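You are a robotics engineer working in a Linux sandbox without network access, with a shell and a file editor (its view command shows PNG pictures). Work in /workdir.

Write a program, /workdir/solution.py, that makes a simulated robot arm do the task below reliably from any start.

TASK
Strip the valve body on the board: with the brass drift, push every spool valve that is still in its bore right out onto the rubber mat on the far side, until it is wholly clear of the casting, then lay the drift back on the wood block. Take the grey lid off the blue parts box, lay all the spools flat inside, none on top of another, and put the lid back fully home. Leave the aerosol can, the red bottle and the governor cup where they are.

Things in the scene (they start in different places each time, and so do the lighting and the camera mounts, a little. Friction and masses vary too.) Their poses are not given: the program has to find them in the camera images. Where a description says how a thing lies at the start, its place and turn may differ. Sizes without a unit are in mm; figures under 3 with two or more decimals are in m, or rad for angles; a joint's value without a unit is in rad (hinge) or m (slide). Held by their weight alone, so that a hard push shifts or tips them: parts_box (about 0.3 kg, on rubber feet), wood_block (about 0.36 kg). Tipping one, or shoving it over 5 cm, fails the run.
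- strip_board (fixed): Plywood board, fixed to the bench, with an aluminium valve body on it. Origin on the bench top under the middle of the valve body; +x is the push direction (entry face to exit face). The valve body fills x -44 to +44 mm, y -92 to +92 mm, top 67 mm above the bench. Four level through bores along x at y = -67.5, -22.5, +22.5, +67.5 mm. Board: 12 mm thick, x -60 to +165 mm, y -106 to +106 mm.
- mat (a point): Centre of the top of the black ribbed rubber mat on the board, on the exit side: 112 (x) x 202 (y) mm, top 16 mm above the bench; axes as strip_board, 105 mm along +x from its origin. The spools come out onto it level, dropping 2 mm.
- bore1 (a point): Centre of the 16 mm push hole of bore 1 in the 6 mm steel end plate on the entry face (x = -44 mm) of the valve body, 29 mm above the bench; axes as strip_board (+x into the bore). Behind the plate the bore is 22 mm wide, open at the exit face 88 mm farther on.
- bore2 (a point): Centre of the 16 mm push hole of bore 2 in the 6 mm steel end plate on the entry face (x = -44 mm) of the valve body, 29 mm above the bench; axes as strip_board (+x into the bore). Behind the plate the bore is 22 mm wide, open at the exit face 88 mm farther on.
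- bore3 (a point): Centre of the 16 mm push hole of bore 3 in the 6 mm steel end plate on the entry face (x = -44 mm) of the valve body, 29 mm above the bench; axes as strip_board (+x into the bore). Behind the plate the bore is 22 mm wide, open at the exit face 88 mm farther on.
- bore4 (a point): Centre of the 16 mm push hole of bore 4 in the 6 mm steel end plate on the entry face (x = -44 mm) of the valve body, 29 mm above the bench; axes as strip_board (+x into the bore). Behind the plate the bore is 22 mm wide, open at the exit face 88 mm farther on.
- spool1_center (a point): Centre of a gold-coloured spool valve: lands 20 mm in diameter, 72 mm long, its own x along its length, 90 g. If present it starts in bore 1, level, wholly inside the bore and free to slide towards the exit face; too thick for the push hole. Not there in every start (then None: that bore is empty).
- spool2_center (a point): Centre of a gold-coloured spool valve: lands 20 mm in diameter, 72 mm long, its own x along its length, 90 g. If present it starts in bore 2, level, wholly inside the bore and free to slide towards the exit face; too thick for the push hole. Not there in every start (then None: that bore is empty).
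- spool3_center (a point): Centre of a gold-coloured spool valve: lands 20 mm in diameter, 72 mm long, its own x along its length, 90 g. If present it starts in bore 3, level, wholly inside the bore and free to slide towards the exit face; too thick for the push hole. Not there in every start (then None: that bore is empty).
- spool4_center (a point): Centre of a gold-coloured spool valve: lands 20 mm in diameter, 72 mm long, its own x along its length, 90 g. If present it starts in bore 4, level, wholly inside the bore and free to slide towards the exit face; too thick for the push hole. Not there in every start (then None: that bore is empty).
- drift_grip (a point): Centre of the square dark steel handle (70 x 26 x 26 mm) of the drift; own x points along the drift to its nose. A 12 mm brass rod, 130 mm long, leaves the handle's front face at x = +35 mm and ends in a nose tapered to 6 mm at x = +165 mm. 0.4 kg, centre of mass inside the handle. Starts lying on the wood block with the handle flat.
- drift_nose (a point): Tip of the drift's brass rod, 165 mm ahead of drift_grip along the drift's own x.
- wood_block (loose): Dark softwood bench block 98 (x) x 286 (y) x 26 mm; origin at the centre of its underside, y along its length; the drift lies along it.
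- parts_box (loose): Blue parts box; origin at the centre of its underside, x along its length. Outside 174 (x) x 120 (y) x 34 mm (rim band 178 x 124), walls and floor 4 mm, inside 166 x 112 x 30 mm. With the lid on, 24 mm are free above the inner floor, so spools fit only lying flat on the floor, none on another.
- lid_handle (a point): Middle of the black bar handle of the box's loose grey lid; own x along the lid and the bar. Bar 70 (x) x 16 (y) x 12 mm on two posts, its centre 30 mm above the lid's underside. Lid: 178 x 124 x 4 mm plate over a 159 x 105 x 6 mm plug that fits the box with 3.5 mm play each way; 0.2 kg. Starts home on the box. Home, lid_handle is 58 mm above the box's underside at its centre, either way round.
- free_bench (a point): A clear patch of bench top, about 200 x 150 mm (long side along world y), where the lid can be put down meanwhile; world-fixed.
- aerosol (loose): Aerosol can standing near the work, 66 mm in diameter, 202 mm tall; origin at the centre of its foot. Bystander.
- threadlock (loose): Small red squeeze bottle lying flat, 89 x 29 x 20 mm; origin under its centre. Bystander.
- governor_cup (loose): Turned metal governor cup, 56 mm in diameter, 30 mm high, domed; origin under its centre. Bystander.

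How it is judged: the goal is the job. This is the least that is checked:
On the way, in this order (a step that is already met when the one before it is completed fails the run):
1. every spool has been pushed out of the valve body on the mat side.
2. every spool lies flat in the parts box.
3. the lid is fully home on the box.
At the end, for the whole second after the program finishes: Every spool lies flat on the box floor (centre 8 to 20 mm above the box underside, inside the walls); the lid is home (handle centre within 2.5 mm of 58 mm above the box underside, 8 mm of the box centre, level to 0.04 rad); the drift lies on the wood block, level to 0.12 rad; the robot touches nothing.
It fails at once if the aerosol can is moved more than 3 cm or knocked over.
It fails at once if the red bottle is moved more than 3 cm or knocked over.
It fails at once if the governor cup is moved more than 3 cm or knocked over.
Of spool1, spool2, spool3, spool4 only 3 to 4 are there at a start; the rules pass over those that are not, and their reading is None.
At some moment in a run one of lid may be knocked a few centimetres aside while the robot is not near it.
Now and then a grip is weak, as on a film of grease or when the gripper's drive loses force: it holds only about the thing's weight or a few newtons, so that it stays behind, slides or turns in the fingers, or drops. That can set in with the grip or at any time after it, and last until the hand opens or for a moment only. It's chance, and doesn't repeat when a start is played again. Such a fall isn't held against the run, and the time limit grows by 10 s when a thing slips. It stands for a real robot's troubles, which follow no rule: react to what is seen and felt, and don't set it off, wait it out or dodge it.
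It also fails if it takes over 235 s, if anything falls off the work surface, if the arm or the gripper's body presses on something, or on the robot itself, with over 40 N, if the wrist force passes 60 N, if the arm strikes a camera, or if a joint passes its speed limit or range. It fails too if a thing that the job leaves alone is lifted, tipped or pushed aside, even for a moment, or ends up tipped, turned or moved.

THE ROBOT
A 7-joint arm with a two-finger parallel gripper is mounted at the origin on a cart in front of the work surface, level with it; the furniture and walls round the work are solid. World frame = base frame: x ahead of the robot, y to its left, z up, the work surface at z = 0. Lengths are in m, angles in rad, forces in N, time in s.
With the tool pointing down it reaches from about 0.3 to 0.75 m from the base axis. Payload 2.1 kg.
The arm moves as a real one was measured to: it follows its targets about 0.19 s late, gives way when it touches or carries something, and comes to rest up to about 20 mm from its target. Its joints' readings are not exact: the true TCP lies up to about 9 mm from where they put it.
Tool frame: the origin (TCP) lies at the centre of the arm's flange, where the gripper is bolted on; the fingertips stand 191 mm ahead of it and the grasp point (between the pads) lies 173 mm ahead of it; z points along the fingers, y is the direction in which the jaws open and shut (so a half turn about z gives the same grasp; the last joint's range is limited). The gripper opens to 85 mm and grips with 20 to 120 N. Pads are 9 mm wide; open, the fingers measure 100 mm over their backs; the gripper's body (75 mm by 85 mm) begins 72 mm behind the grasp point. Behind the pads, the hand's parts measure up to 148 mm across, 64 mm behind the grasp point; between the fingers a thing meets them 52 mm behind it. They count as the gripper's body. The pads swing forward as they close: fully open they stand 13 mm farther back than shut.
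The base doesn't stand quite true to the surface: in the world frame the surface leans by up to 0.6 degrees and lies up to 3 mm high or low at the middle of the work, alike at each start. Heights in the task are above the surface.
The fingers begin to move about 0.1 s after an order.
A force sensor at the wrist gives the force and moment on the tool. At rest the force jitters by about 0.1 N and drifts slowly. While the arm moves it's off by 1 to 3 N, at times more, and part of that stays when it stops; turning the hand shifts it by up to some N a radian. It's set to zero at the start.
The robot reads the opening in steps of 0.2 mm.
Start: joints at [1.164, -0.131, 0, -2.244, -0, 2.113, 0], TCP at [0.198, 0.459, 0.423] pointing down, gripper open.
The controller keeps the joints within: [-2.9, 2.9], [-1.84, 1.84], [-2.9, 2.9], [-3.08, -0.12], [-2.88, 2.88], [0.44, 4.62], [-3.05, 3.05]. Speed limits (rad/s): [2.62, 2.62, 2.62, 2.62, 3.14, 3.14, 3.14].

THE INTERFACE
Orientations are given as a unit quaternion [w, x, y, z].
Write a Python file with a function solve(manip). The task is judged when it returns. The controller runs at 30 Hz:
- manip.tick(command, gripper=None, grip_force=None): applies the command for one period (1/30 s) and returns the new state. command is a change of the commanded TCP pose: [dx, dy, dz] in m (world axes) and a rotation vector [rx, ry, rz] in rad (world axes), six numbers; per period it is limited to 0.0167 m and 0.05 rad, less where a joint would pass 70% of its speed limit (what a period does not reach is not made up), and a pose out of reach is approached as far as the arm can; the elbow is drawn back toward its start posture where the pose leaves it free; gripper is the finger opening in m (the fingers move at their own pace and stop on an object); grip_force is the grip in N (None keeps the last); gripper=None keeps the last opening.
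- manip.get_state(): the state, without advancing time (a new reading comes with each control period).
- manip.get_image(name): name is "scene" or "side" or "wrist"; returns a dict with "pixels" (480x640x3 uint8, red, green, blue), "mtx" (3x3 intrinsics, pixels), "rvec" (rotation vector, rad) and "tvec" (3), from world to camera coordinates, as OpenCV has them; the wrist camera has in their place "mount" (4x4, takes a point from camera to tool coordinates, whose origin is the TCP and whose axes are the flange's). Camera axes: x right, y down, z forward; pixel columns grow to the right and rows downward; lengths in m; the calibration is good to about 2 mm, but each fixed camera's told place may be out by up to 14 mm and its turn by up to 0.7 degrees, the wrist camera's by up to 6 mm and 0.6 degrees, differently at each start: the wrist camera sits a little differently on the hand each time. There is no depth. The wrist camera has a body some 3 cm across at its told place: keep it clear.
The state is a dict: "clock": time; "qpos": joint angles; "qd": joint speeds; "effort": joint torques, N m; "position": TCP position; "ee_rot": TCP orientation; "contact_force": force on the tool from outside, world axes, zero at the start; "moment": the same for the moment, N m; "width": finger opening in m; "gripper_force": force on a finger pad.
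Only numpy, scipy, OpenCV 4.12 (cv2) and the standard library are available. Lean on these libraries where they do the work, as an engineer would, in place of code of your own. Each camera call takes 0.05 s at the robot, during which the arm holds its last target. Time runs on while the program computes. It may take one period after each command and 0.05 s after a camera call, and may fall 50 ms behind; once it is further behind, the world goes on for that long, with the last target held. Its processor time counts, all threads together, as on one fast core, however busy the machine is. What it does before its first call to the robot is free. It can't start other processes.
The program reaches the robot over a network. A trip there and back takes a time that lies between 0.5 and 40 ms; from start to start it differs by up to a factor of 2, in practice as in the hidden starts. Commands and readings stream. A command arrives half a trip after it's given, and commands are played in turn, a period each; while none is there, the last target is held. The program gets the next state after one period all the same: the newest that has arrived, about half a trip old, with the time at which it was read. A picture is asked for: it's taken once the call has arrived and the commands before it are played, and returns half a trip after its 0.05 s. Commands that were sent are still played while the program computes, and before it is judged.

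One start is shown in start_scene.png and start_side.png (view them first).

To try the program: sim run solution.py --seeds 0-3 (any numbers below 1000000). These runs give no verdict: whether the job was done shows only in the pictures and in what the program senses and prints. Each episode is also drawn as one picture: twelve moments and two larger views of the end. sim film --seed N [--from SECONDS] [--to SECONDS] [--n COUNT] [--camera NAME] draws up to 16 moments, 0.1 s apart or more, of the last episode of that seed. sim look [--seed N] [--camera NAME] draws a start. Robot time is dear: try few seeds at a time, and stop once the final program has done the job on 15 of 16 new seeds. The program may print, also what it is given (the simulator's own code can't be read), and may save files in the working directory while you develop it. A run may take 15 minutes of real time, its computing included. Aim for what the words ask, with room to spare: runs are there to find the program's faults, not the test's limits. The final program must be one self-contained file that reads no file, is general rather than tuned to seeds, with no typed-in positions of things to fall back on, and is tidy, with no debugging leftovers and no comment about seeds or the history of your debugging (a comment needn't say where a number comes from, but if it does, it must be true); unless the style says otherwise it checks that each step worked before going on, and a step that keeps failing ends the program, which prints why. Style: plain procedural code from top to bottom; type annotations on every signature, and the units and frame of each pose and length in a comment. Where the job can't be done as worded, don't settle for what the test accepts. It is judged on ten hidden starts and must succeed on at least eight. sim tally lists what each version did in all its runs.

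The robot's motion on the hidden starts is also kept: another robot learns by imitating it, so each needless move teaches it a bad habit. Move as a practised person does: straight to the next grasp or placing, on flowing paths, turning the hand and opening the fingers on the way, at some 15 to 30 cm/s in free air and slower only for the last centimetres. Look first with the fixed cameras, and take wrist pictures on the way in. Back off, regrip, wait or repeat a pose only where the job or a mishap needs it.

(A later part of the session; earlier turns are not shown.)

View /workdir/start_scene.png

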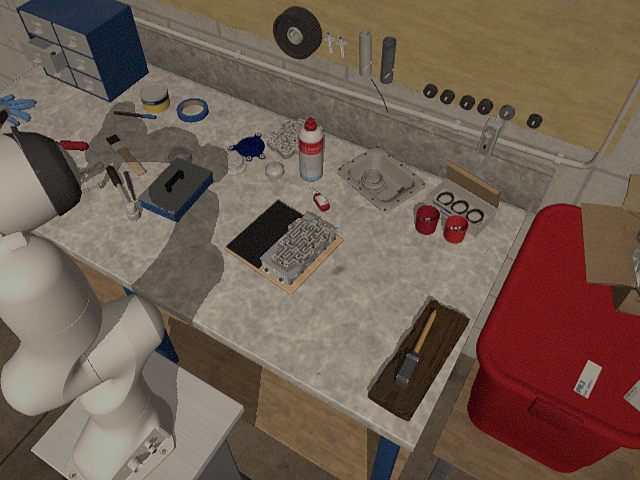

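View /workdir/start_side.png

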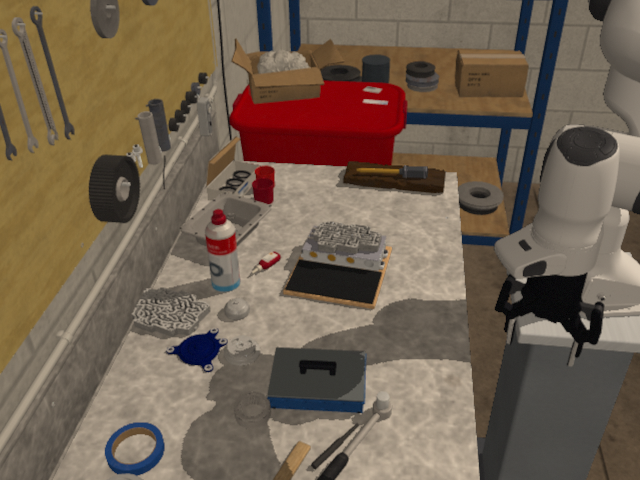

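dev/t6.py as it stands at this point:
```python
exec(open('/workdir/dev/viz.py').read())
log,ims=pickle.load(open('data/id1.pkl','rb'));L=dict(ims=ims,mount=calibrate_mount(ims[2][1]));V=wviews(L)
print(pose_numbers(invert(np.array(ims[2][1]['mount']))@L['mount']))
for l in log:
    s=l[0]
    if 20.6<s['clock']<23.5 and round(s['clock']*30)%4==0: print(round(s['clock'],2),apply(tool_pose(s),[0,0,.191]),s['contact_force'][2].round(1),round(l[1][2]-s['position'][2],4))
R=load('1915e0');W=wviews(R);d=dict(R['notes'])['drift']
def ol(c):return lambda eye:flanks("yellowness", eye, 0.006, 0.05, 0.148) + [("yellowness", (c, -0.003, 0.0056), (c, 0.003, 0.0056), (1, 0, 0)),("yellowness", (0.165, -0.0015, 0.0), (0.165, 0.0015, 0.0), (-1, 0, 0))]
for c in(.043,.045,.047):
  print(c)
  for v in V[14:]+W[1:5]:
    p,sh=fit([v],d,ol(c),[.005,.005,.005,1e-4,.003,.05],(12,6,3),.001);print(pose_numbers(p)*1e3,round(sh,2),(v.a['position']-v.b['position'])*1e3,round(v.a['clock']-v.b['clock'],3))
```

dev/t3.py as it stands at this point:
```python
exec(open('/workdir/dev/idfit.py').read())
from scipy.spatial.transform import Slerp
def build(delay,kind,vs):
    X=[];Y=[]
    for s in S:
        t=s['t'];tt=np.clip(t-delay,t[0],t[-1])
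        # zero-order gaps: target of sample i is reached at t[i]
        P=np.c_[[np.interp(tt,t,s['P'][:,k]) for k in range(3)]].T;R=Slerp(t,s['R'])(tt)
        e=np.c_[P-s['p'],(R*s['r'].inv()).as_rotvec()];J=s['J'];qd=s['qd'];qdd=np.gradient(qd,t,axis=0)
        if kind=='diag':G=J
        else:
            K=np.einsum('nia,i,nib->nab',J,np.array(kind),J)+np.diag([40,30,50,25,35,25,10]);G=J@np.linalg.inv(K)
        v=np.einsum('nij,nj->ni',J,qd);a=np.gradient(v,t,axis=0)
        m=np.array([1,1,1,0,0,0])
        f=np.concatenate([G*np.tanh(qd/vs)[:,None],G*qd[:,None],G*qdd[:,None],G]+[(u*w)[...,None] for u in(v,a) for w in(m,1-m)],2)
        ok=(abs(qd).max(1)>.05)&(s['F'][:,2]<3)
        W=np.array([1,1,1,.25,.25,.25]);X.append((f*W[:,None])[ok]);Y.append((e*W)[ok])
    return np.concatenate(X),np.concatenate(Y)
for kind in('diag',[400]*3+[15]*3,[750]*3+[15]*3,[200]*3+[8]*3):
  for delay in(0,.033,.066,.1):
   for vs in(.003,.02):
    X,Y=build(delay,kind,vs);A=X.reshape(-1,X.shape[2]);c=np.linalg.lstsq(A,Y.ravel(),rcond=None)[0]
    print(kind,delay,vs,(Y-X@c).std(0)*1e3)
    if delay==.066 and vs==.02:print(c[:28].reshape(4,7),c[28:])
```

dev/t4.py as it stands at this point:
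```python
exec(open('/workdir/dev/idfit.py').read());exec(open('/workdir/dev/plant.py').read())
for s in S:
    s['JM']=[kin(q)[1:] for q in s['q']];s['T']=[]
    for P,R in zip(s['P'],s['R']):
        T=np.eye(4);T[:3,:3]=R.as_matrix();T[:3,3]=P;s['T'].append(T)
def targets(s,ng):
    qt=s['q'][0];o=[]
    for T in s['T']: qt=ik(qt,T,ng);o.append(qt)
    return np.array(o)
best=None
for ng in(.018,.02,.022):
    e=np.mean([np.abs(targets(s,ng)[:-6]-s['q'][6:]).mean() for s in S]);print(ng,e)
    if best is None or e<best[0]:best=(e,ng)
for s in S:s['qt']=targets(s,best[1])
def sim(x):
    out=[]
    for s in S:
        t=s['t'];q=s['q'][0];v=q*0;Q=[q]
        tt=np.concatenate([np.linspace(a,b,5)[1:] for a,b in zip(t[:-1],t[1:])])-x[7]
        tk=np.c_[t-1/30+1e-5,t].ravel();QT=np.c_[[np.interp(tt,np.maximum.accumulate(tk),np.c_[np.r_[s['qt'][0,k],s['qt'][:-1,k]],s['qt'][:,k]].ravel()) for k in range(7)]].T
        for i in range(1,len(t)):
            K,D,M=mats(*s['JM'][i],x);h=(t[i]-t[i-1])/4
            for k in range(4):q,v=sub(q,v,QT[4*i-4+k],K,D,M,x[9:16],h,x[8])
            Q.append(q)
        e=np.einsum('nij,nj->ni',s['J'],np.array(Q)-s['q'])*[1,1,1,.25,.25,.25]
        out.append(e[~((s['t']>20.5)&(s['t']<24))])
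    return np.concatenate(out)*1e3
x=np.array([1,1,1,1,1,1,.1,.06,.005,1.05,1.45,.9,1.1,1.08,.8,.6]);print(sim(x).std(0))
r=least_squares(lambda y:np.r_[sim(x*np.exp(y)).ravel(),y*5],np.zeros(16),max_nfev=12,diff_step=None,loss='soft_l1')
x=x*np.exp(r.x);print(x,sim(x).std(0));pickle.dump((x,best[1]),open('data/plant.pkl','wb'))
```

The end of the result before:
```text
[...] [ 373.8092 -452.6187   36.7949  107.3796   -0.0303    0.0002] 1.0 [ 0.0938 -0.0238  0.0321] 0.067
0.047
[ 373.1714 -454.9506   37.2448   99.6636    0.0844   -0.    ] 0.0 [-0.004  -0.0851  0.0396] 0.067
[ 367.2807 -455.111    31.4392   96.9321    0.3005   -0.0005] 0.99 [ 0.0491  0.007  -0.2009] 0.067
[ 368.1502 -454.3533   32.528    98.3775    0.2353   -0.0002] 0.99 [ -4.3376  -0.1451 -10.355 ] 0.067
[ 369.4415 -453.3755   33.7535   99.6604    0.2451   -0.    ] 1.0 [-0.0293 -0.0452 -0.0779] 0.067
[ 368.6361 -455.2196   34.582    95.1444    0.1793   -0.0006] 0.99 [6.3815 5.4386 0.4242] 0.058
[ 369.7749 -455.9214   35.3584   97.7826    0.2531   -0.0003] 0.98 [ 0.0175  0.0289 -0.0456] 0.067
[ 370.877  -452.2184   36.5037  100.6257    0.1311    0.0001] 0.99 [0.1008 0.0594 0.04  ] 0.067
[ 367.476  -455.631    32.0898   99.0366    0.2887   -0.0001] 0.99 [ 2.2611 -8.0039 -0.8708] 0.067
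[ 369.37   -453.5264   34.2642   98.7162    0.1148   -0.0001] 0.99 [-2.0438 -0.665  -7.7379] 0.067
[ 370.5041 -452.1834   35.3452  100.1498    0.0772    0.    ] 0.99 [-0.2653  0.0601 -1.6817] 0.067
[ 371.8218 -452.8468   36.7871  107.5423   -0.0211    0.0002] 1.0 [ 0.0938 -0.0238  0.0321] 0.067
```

```bash
cd /workdir; export OPENBLAS_NUM_THREADS=1; cat >> parts/c_models.py <<'E'


def rectangle(name: str, x0: float, x1: float, y0: float, y1: float, z: float,
              sign: int = 1, corner: float = 0.004) -> list[Edge]:
    """The sides of a level rectangle (own frame, m) short of its corners; the shade is higher
    inside it, or outside it if `sign` is -1."""
    return [(name, (x0, y0 + corner, z), (x0, y1 - corner, z), (sign, 0, 0)),
            (name, (x1, y0 + corner, z), (x1, y1 - corner, z), (-sign, 0, 0)),
            (name, (x0 + corner, y0, z), (x1 - corner, y0, z), (0, sign, 0)),
            (name, (x0 + corner, y1, z), (x1 - corner, y1, z), (0, -sign, 0))]


def mat_outline(eye: Array) -> list[Edge]:
    """The rubber mat, in the board's frame (m)."""
    return rectangle("darkness", 0.049, 0.161, -0.101, 0.101, 0.016)


def lid_outline(eye: Array) -> list[Edge]:
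    """The lid's plate and handle bar, in the frame of the bar's middle (m)."""
    return (rectangle("darkness", -0.089, 0.089, -0.062, 0.062, -0.020)
            + rectangle("darkness", -0.035, 0.035, -0.008, 0.008, 0.002))
E
cat > dev/t7.py <<'E'
exec(open('/workdir/dev/viz.py').read())
log,ims=pickle.load(open('data/id1.pkl','rb'));L=dict(ims=ims,mount=calibrate_mount(ims[2][1]));V=wviews(L)
R=load('1915e0');W=wviews(R);N=dict(R['notes']);d=N['drift'];b=N['board']
DB=[.01,.01,.01,.02,.02,.05];out=[]
for v in V[1:4]:
    p,_=search(v,LID_PATCHES,np.array([.46,.26,.058]),.03,np.arange(0,.3,.03),.002)
    for o in(lambda e:lid_outline(e)[:4],lambda e:lid_outline(e)[4:]):
        q,sh=fit([v],p,o,DB);print('lid',pose_numbers(q)*1e3,round(sh,2),(v.a['position']-v.b['position'])*1e3)
    out.append(draw(v,[(q,lid_outline)]))
for v in V[4:11]:
    p,_=search(v,BOARD_PATCHES,b[:3,3],.03,yaw_of(b)+np.arange(-.1,.1,.03),.002)
    q,sh=fit([v],p,mat_outline,DB);print('mat',pose_numbers(q@make_pose(.105))*1e3,round(sh,2),(v.a['position']-v.b['position'])*1e3,v.camera[:3,3])
out.append(draw(v,[(q,mat_outline)]));sheet(out,2)
for l in R['ticks']:
    s=l[0]
    if 6.9<s['clock']<7.3 or 17.2<s['clock']<17.5:print(s['clock'],(tool_pose(s)@invert(FLANGE))[2,3].round(4),s['contact_force'][2].round(1),s['width'])
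E
python3 dev/t7.py
```

View /workdir/pics/m.png

```text
lid [429.3095 249.8087  63.2084 187.5537 -16.7624   3.7342] 0.98 [ 0.0136 -0.0153 -0.0066]
lid [429.3714 250.0218  64.1232 185.8909  -1.6294   0.2066] 1.0 [ 0.0136 -0.0153 -0.0066]
lid [429.0476 250.0383  62.7273 188.403  -14.8473   5.1111] 0.99 [  0.2345   0.4452 -11.6658]
lid [428.9782 250.2864  64.0748 185.9782  -1.9875   0.5429] 1.0 [  0.2345   0.4452 -11.6658]
lid [428.5435 251.0044  62.5358 188.7469 -14.4108   1.7842] 0.94 [-0.0158  0.0294 -0.0374]
lid [428.2423 251.1641  64.3968 186.5253   0.9086  -0.8861] 1.0 [-0.0158  0.0294 -0.0374]
mat [ 511.2927   69.2324    3.3525 1772.42     11.9096  -12.4478] 0.91 [-0.0116  0.0116 -0.0036] [0.4956 0.1824 0.3246]
mat [ 510.448    69.0658    2.9456 1772.2609    7.2537  -12.0032] 1.0 [ -0.774  -11.6276  -5.0673] [0.4961 0.1547 0.3143]
mat [ 509.0135   69.4845    2.576  1772.5381    3.6355  -11.1946] 0.99 [ 0.0188 -0.0518 -0.0139] [0.4944 0.1136 0.2912]
mat [ 509.1044   68.9352    2.4341 1772.2912    3.1609  -10.8775] 0.98 [ 8.6443 -0.2317  0.8937] [0.51   0.1125 0.2937]
mat [ 508.8189   67.9611    2.3259 1771.668     1.8433   -7.8494] 0.98 [ 0.0328 -0.0257 -0.0163] [0.5498 0.1124 0.2864]
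mat [ 508.9455   67.797     2.627  1771.3715    1.7945   -9.4732] 0.99 [-6.3853  0.2003  9.9776] [0.54   0.1135 0.3037]
mat [ 509.4844   67.6605    2.4266 1770.4742    3.6193  -11.1156] 0.99 [ 0.0024 -0.045   0.0098] [0.4985 0.1133 0.3481]
6.9083 0.0585 -0.2 0.049981000000000005
6.9417 0.0545 0.4 0.049981000000000005
6.975 0.0506 0.2 0.049981000000000005
7.0083 0.0469 -0.6 0.049981000000000005
7.0417 0.0436 35.5 0.049981000000000005
7.075 0.0439 4.3 0.049981000000000005
7.1083 0.0442 0.8 0.049981000000000005
7.1417 0.044 3.7 0.049981000000000005
7.175 0.044 3.0 0.049981000000000005
7.2083 0.044 4.1 0.049981000000000005
7.2417 0.044 4.9 0.049981000000000005
7.275 0.0439 5.3 0.049981000000000005
17.2333 0.0589 -5.1 0.022348000000000003
17.2667 0.0556 -5.4 0.022348000000000003
17.3 0.0526 -5.1 0.022348000000000003
17.3333 0.0499 -5.9 0.022348000000000003
17.3667 0.0476 21.7 0.022348000000000003
17.4 0.0481 -3.8 0.022348000000000003
17.4333 0.0487 -3.8 0.022348000000000003
17.4667 0.0488 -3.8 0.022348000000000003
```

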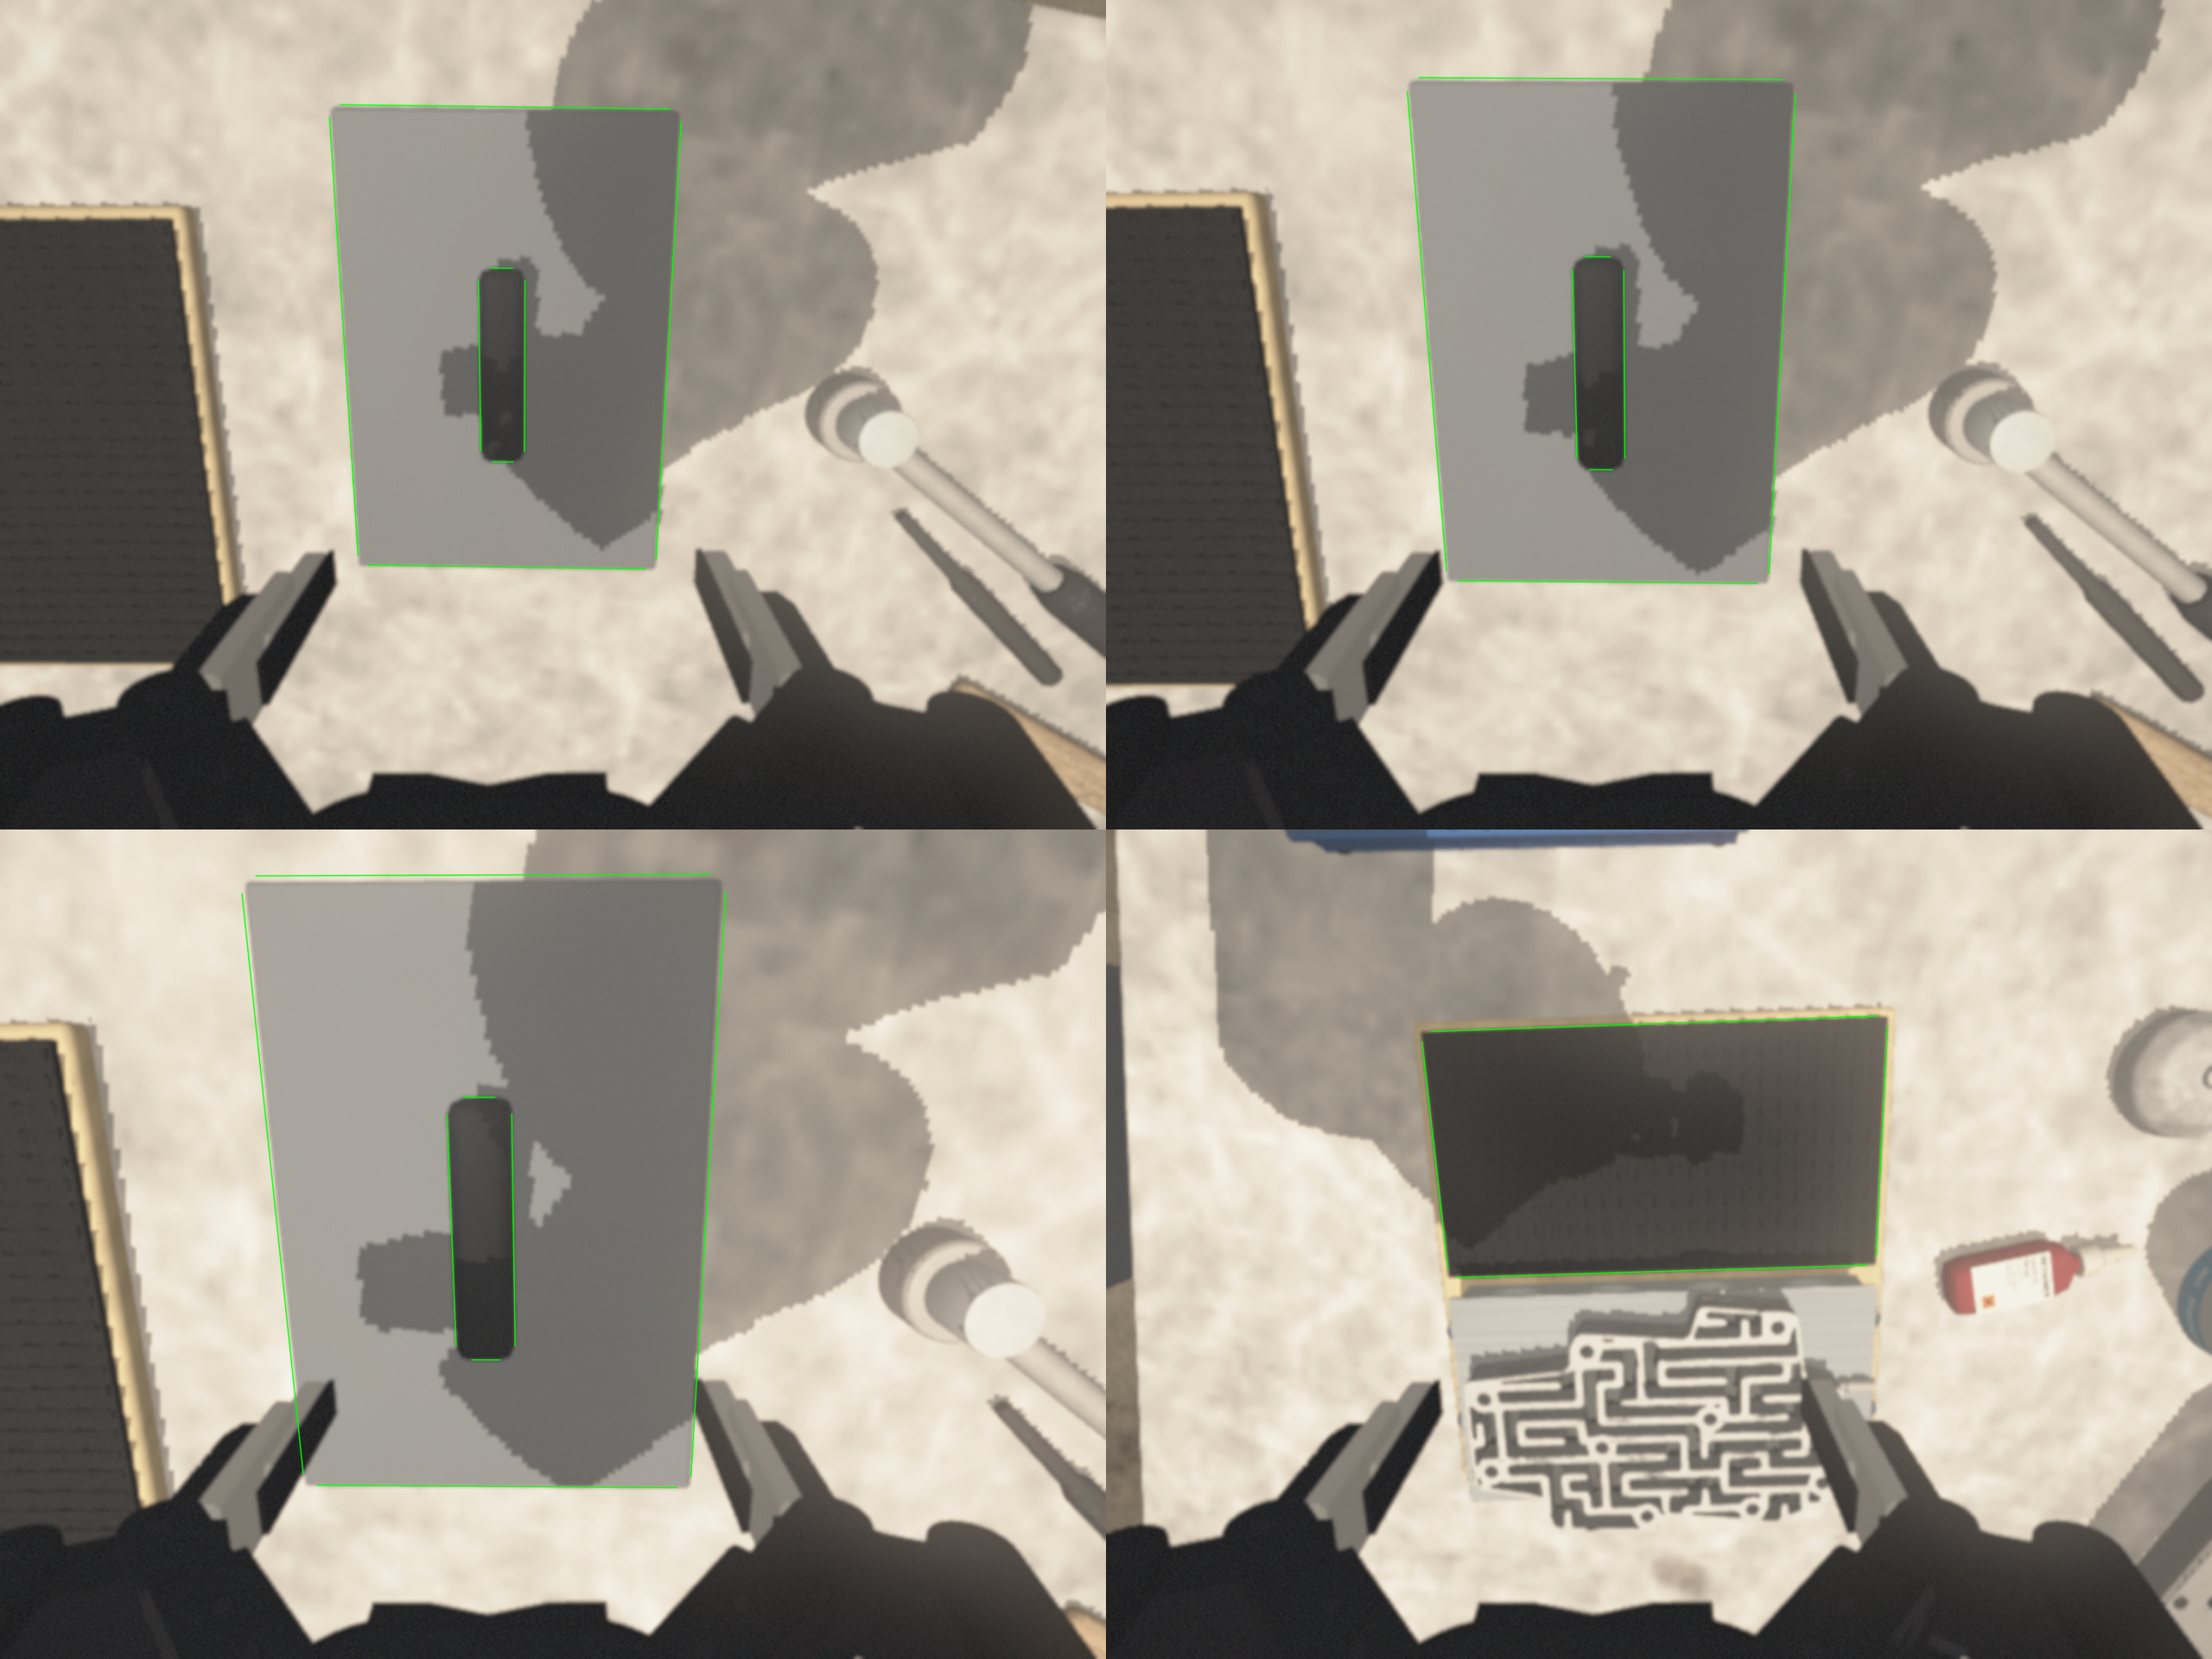

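```bash
cd /workdir; export OPENBLAS_NUM_THREADS=1; cat > dev/t8.py <<'E'
exec(open('/workdir/dev/viz.py').read())
from scipy.signal import find_peaks
log,ims=pickle.load(open('data/id1.pkl','rb'));L=dict(ims=ims,mount=calibrate_mount(ims[2][1]));V=wviews(L)
R=load('1915e0');W=wviews(R);N=dict(R['notes']);d=N['drift'].copy();b=N['board'];d[2,3]=.0423
def prof(v,p,x,y,z,name):
    X,Y=np.meshgrid(x,y);return shade(colours_at(v,project(v,apply(p,np.dstack([X,Y,X*0+z])))),name)
for v in V[15:]+W[1:5]:
    p,sh=fit([v],d,lambda e:flanks("yellowness",e,.0058,.05,.148),[1e-5,.005,1e-5,1e-4,1e-4,.05],(12,6,3),.001)
    x=np.arange(-.045,.18,.0001);y=np.linspace(-.002,.002,5)
    f=lambda z,n:cv2.GaussianBlur(np.nan_to_num(prof(v,p,x,y,z,n).mean(0))[None],(0,0),3)[0]
    a=-f(.013,'darkness');pk=find_peaks(a[x<.04],prominence=.05)[0];r=x[pk]
    g=np.gradient(f(.0058,'yellowness'));c=x[np.argmax(g*(abs(x-.043)<.008))]
    g=np.gradient(f(.002,'yellowness'));n=x[np.argmin(g*(abs(x-.165)<.01))]
    g=np.gradient(f(.012,'warmth'));e=x[np.argmin(g*(abs(x+.035)<.007))]
    m=(r[0]+r[-1])/2
    print((r-m)*1e3,'collar',round((c-m)*1e3,1),'nose',round((n-m)*1e3,1),'rear',round((e-m)*1e3,1),'m',round(m*1e3,1))
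# ledge
v=V[6];p,_=search(v,BOARD_PATCHES,b[:3,3],.03,yaw_of(b)+np.arange(-.1,.1,.03),.002);q,sh=fit([v,V[8],V[10]],p,mat_outline,[.01,.01,.01,.02,.02,.05]);print(pose_numbers(q))
def ol(zf,zs,hw=.106):return lambda e:[("warmth",(-.06,-.1,zf),(-.06,.1,zf),(1,0,0)),("warmth",(-.044,-.09,.012),(-.044,.09,.012),(-1,0,0))]+[("warmth",(-.057,s*hw,zs),(-.044,s*hw,zs),(0,-s,0)) for s in(-1,1)]
out=[]
for v in [V[13]]+W[9:12]:
    for o in(ol(0,.012),ol(.002,.010)):
        p,sh=fit([v],q,o,[.005,.005,.005,.001,.001,.05],(10,5,3),.001);print(pose_numbers(invert(q)@p)*1e3,round(sh,2),apply(invert(q),v.camera[:3,3]))
    out.append(draw(v,[(p,o)],4)[:600,500:2100])
sheet(out,1)
E
python3 dev/t8.py
```

View /workdir/pics/m.png

```text
[-29.1 -25.1  25.1  29.1] collar 44.8 nose 164.9 rear -34.4 m -0.7
[-29.  -25.   25.1  29. ] collar 44.7 nose 164.4 rear -34.4 m -0.1
[-29.05 -24.95  25.05  29.05] collar 44.8 nose -45.8 rear -34.3 m 0.8
[-29.  -25.   25.1  29. ] collar 44.7 nose 164.5 rear -34.4 m 0.2
[-29.1 -25.   25.1  29.1] collar 44.9 nose 165.0 rear -34.5 m 1.6
[-28.9 -24.9  24.9  28.9] collar 44.6 nose -47.0 rear -34.0 m 2.0
[-29.1 -25.   25.1  29.1] collar 44.9 nose 164.9 rear -34.4 m -0.5
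[-29.  -25.1  29. ] collar 44.7 nose 165.1 rear -34.5 m 0.9
[-28.95 -24.95  25.05  28.95] collar 44.8 nose -46.7 rear -34.0 m 1.7
[-33.5 -24.3 -20.2  29.6  33.5] collar 49.2 nose -43.4 rear -29.4 m -1.6
[ 0.5302 -0.0348  0.0021  1.7718 -0.0048 -0.0094]
[  1.1666  11.5357 -13.6157  -1.4865  -0.1548   0.0474] 0.76 [-0.0877  0.0073  0.2986]
[  0.8357   3.9878 -11.91    -1.6451  -0.0834   0.0376] 0.75 [-0.0877  0.0073  0.2986]
[ 0.7878 -0.0018 -5.5929 -3.273  -0.0358  0.0761] 0.74 [-0.1489  0.0086  0.3035]
[-2.1471  0.0066  2.5718 -3.32    0.0144  0.0811] 0.72 [-0.1489  0.0086  0.3035]
[ 0.4593 -0.0005 -5.373  -2.7996 -0.034   0.0684] 0.73 [-0.1489  0.0086  0.3025]
[-2.447   0.0068  2.684  -2.9199  0.0151  0.0728] 0.73 [-0.1489  0.0086  0.3025]
[ 0.712  -0.0018 -4.686  -3.2673 -0.0281  0.0833] 0.73 [-0.1447  0.0082  0.2829]
[-2.1984  0.0071  3.1316 -3.3603  0.0162  0.0919] 0.72 [-0.1447  0.0082  0.2829]
```

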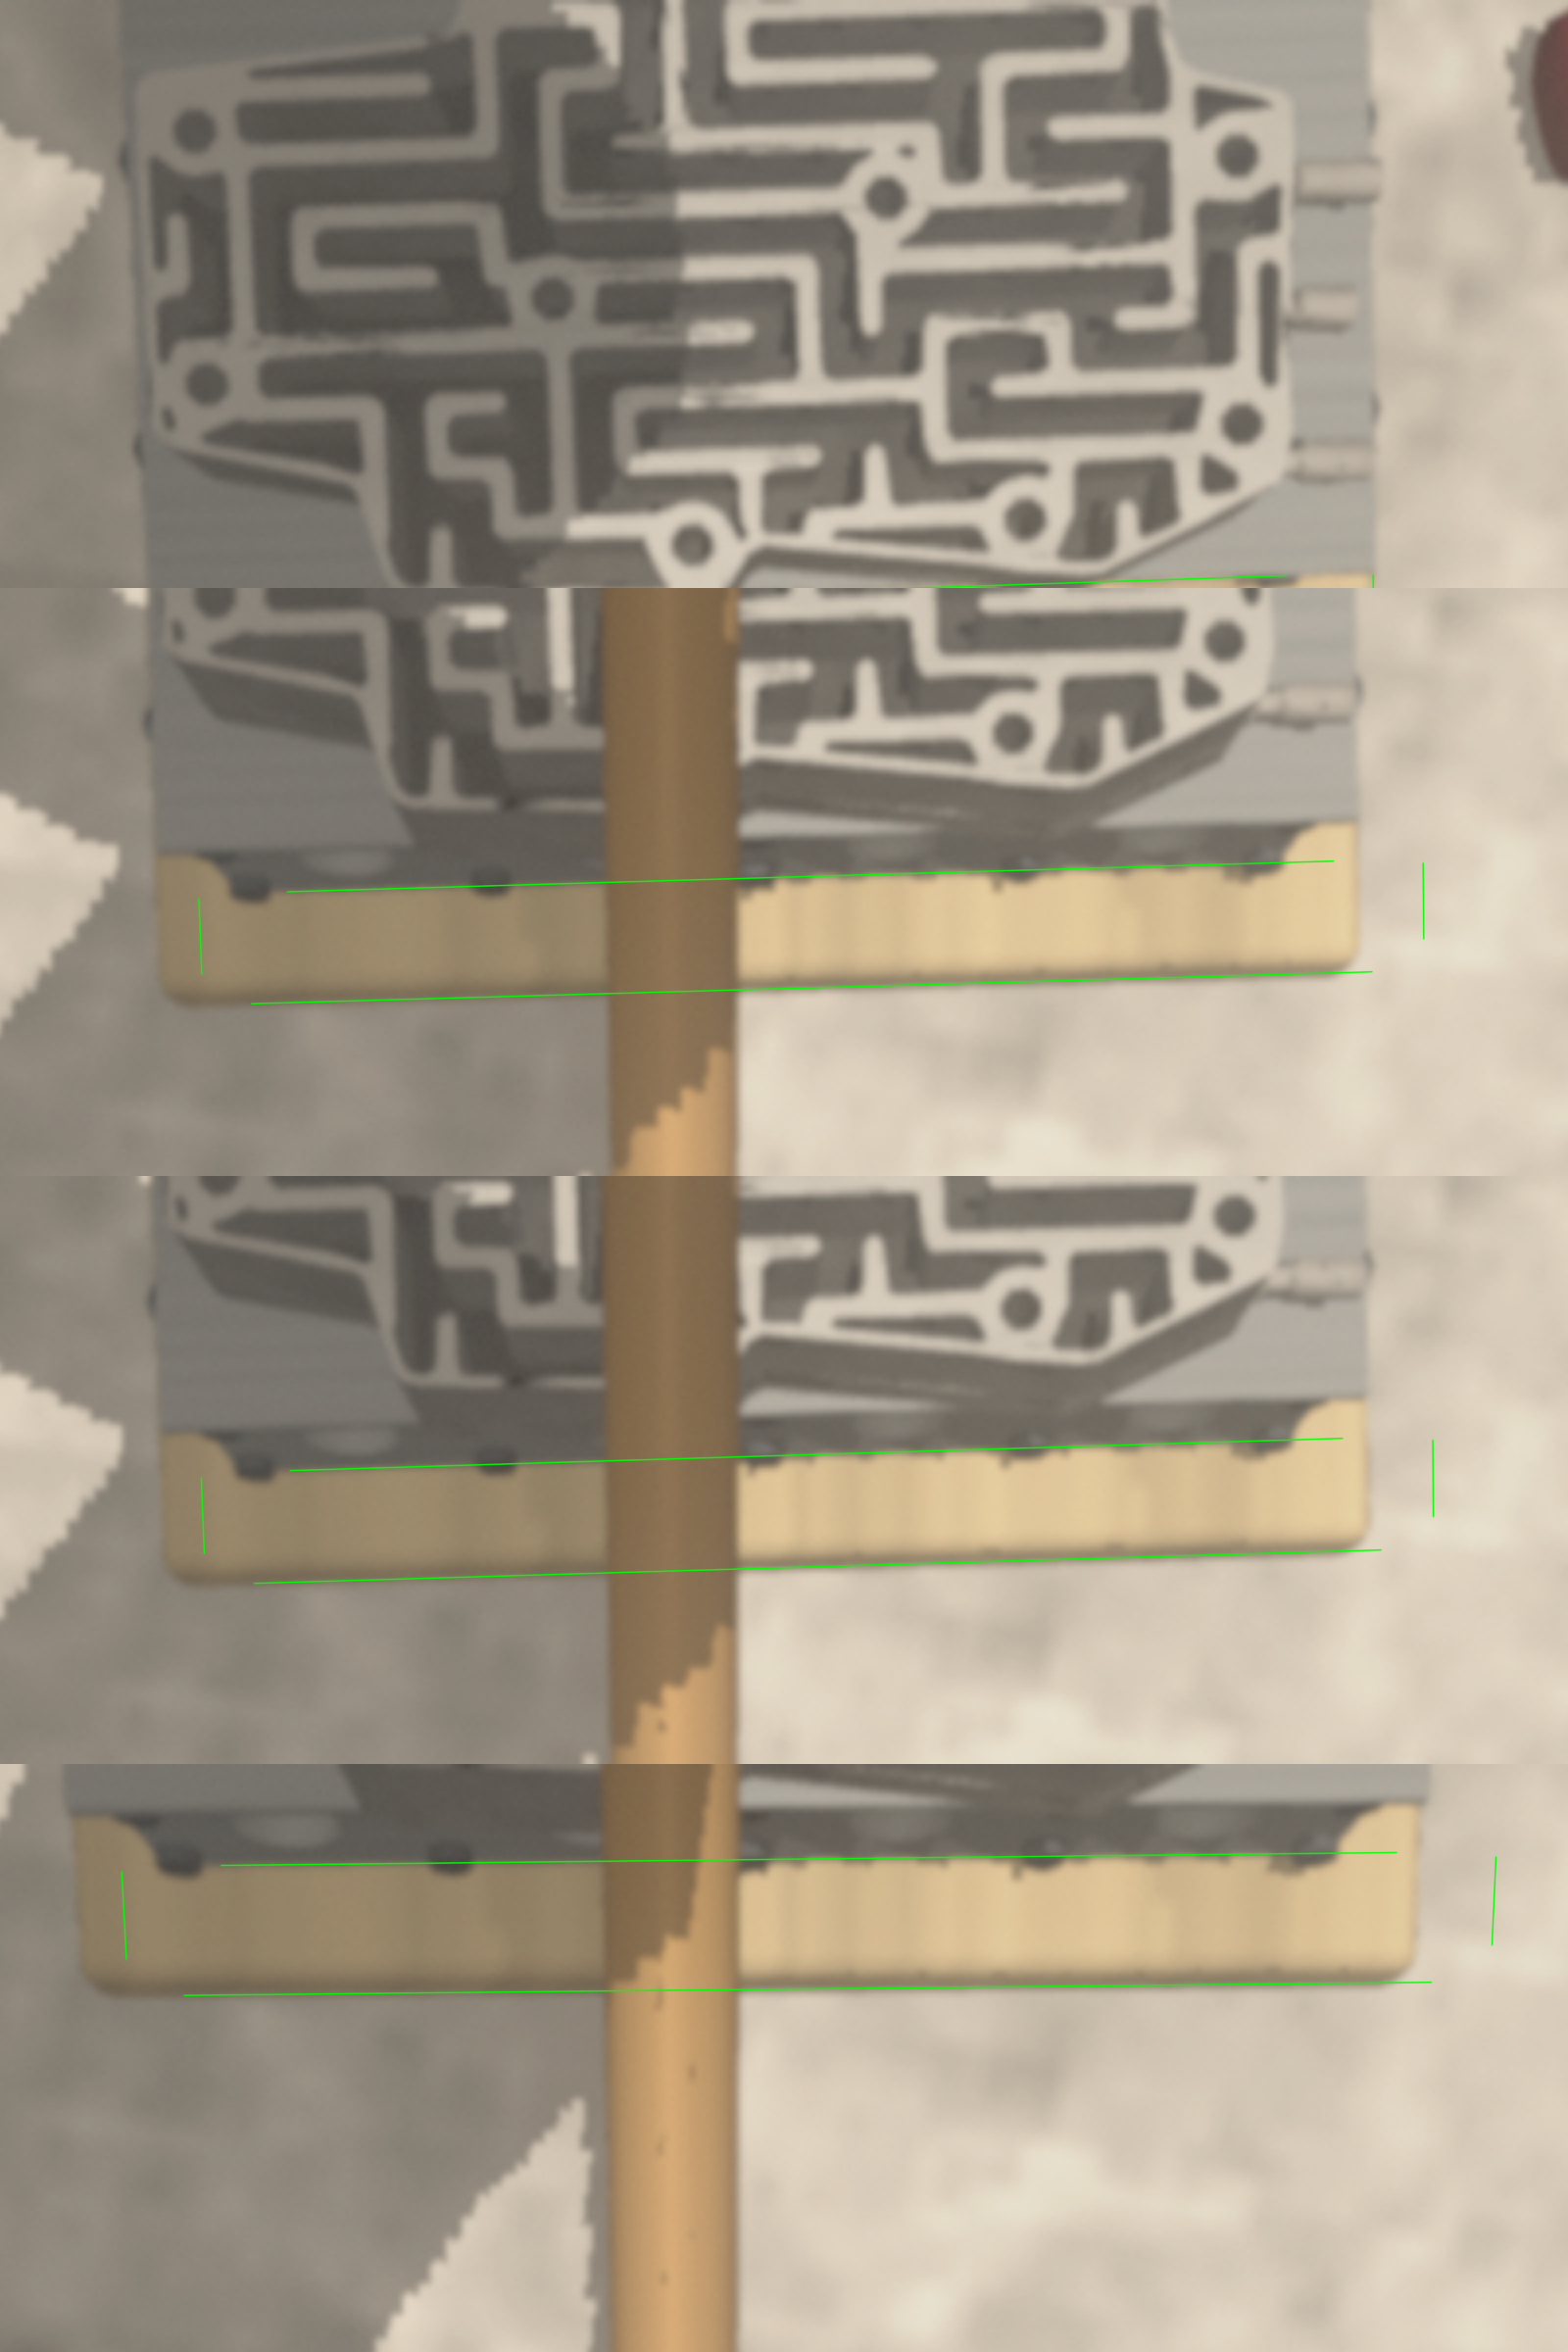

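```bash
cd /workdir; export OPENBLAS_NUM_THREADS=1; cat > dev/t9.py <<'E'
exec(open('/workdir/dev/idfit.py').read());exec(open('/workdir/dev/plant.py').read())
log,ims=pickle.load(open('data/id1.pkl','rb'));L=dict(ims=ims,mount=calibrate_mount(ims[2][1]));V=wviews(L)
R=load('1915e0');W=wviews(R);N=dict(R['notes']);d=N['drift'].copy();b=N['board'];d[2,3]=.0423
DB=[.01,.01,.01,.02,.02,.05];obs=[]
def add(k,v,p,o):
    a,bb=v.a,v.b;sh=1-.05/(a['clock']-bb['clock']);q=bb['qpos']+sh*(a['qpos']-bb['qpos'])
    obs.append((k,v,q,find_edges(v,p,o,2,.004)[:3],p))
lo=lambda e:lid_outline(e)[:4]
for v in V[1:4]:
    p,_=search(v,LID_PATCHES,np.array([.46,.26,.058]),.03,np.arange(0,.3,.03),.002);add(0,v,fit([v],p,lo,DB)[0],lo)
for v in V[4:11]:
    p,_=search(v,BOARD_PATCHES,b[:3,3],.03,yaw_of(b)+np.arange(-.1,.1,.03),.002);q=fit([v],p,mat_outline,DB)[0];add(1,v,q,mat_outline)
le=lambda e:[("warmth",(-.06,-.1,0.001),(-.06,.1,0.001),(1,0,0))]+[("warmth",(-.057,s*.106,.011),(-.044,s*.106,.011),(0,-s,0)) for s in(-1,1)]
for v in [V[13]]+W[9:12]:
    p,sh=fit([v],q@make_pose(0,.01),le,[.005,.005,.005,.001,.001,.05],(10,5,3),.001);print(pose_numbers(invert(q)@p)*1e3,sh);add(1,v,p,le)
do=lambda eye:flanks("yellowness", eye, 0.0058, 0.05, 0.148) + [("yellowness", (.0448, -0.003, 0.0056), (.0448, 0.003, 0.0056), (1, 0, 0)),("yellowness", (0.165, -0.0015, 0.002), (0.165, 0.0015, 0.002), (-1, 0, 0))]
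for v in V[15:]+W[1:4]:
    p,sh=fit([v],d,do,[.005,.005,1e-4,1e-4,.003,.05],(12,6,3),.001);add(2,v,p,do)
P0=[[o[4] for o in obs if o[0]==k][0] for k in range(3)]
piv=make_pose(z=.165)
def run(sq,sc):
    def res(x,show=False):
        dq=x[:7]*sq;M=piv@nudged(np.eye(4),x[7:13]*sc)@invert(piv)@L['mount'];r=[]
        for k,v,q,(pts,pix,nor),_ in obs:
            u=View(v.pixels,v.white,v.mtx,kin(q+dq,False)[0]@M);p=nudged(P0[k],x[13+6*k:19+6*k]*.02)
            r.append(((project(u,apply(p,pts))-pix)*nor).sum(1))
        if show:print(np.round([np.median(abs(a)) for a in r],2),'\n',dq,x[7:13]*sc,[pose_numbers(nudged(P0[k],x[13+6*k:19+6*k]*.02)) for k in range(3)])
        return np.r_[np.concatenate(r),x]
    res(least_squares(res,np.zeros(31),loss='soft_l1',f_scale=.5).x,True)
run(np.ones(7)*1e-6,1e-6);run(np.r_[np.ones(6)*1e-6,.02],1e-6);run(np.ones(7)*.01,1e-6);run(np.ones(7)*.01,np.r_[[.0005]*3,.005,.005,.001])
E
python3 dev/t9.py
```

```text
[0. 0. 0.]
[0. 0. 0.]
[ 0.5038  7.9321 -3.5909  0.086  -0.0055 -0.0015] 1.0
[ 0.3538  9.4331 -4.6966 -1.3547 -0.0088 -0.0003] 0.9026548672566371
[ 0.1675  9.184  -4.9926 -1.1121 -0.0108  0.0004] 0.9026548672566371
[ 0.6785  9.6895 -5.1989 -1.6036 -0.0094 -0.0007] 0.911504424778761
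[0.74 0.2  1.39 1.65 1.47 1.32 0.71 0.38 0.61 0.49 0.12 0.49 0.97 0.61 2.12 1.21 0.42 1.28 0.26 3.57 1.43 0.3  2.43] 
 [ 0.  0.  0. -0.  0. -0.  0.] [-0. -0.  0. -0. -0.  0.] [array([ 0.4291,  0.25  ,  0.0629,  0.1879, -0.0125,  0.0107]), array([ 0.5301, -0.0347, -0.    ,  1.7694, -0.0213, -0.0038]), array([ 0.3743, -0.4531,  0.0476,  0.0959,  0.0024,  0.0002])]
[0.9  0.18 1.4  1.04 0.83 0.26 0.33 1.03 0.29 1.19 1.17 1.34 1.73 1.2  1.18 0.88 0.13 1.66 0.33 1.85 0.49 0.25 1.78] 
 [-0.      0.      0.     -0.      0.     -0.      0.0327] [-0. -0.  0. -0. -0. -0.] [array([ 0.4286,  0.251 ,  0.0629,  0.1553, -0.0128,  0.0109]), array([ 0.5275, -0.0348, -0.0005,  1.7336, -0.0241,  0.0044]), array([ 0.3728, -0.4524,  0.0428,  0.0641,  0.0097, -0.0002])]
[0.15 0.12 0.09 0.12 0.09 0.06 0.14 0.11 0.11 0.14 0.12 0.51 0.14 0.22 0.13 0.08 0.07 1.75 0.12 0.23 0.67 0.21 0.14] 
 [ 0.0076  0.0008 -0.0015 -0.0057  0.0155  0.0003  0.014 ] [-0.  0. -0. -0. -0.  0.] [array([ 0.4228,  0.2543,  0.0602,  0.1691, -0.0067,  0.0098]), array([ 0.5246, -0.0279, -0.0005,  1.7529, -0.0067, -0.005 ]), array([ 0.3762, -0.446 ,  0.0392,  0.0802,  0.0008,  0.0002])]
[0.14 0.12 0.09 0.13 0.1  0.06 0.15 0.11 0.11 0.13 0.17 0.5  0.13 0.19 0.12 0.07 0.08 1.76 0.12 0.23 0.69 0.21 0.14] 
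 [ 0.0074  0.0005 -0.0012 -0.0065  0.0154  0.0006  0.0138] [-0.0001  0.0001 -0.0006 -0.0003 -0.0005  0.    ] [array([ 0.4225,  0.254 ,  0.0607,  0.1693, -0.0061,  0.0096]), array([ 0.5242, -0.0278, -0.    ,  1.7532, -0.0069, -0.0045]), array([ 0.3762, -0.4457,  0.0396,  0.0805,  0.0007,  0.0002])]
```

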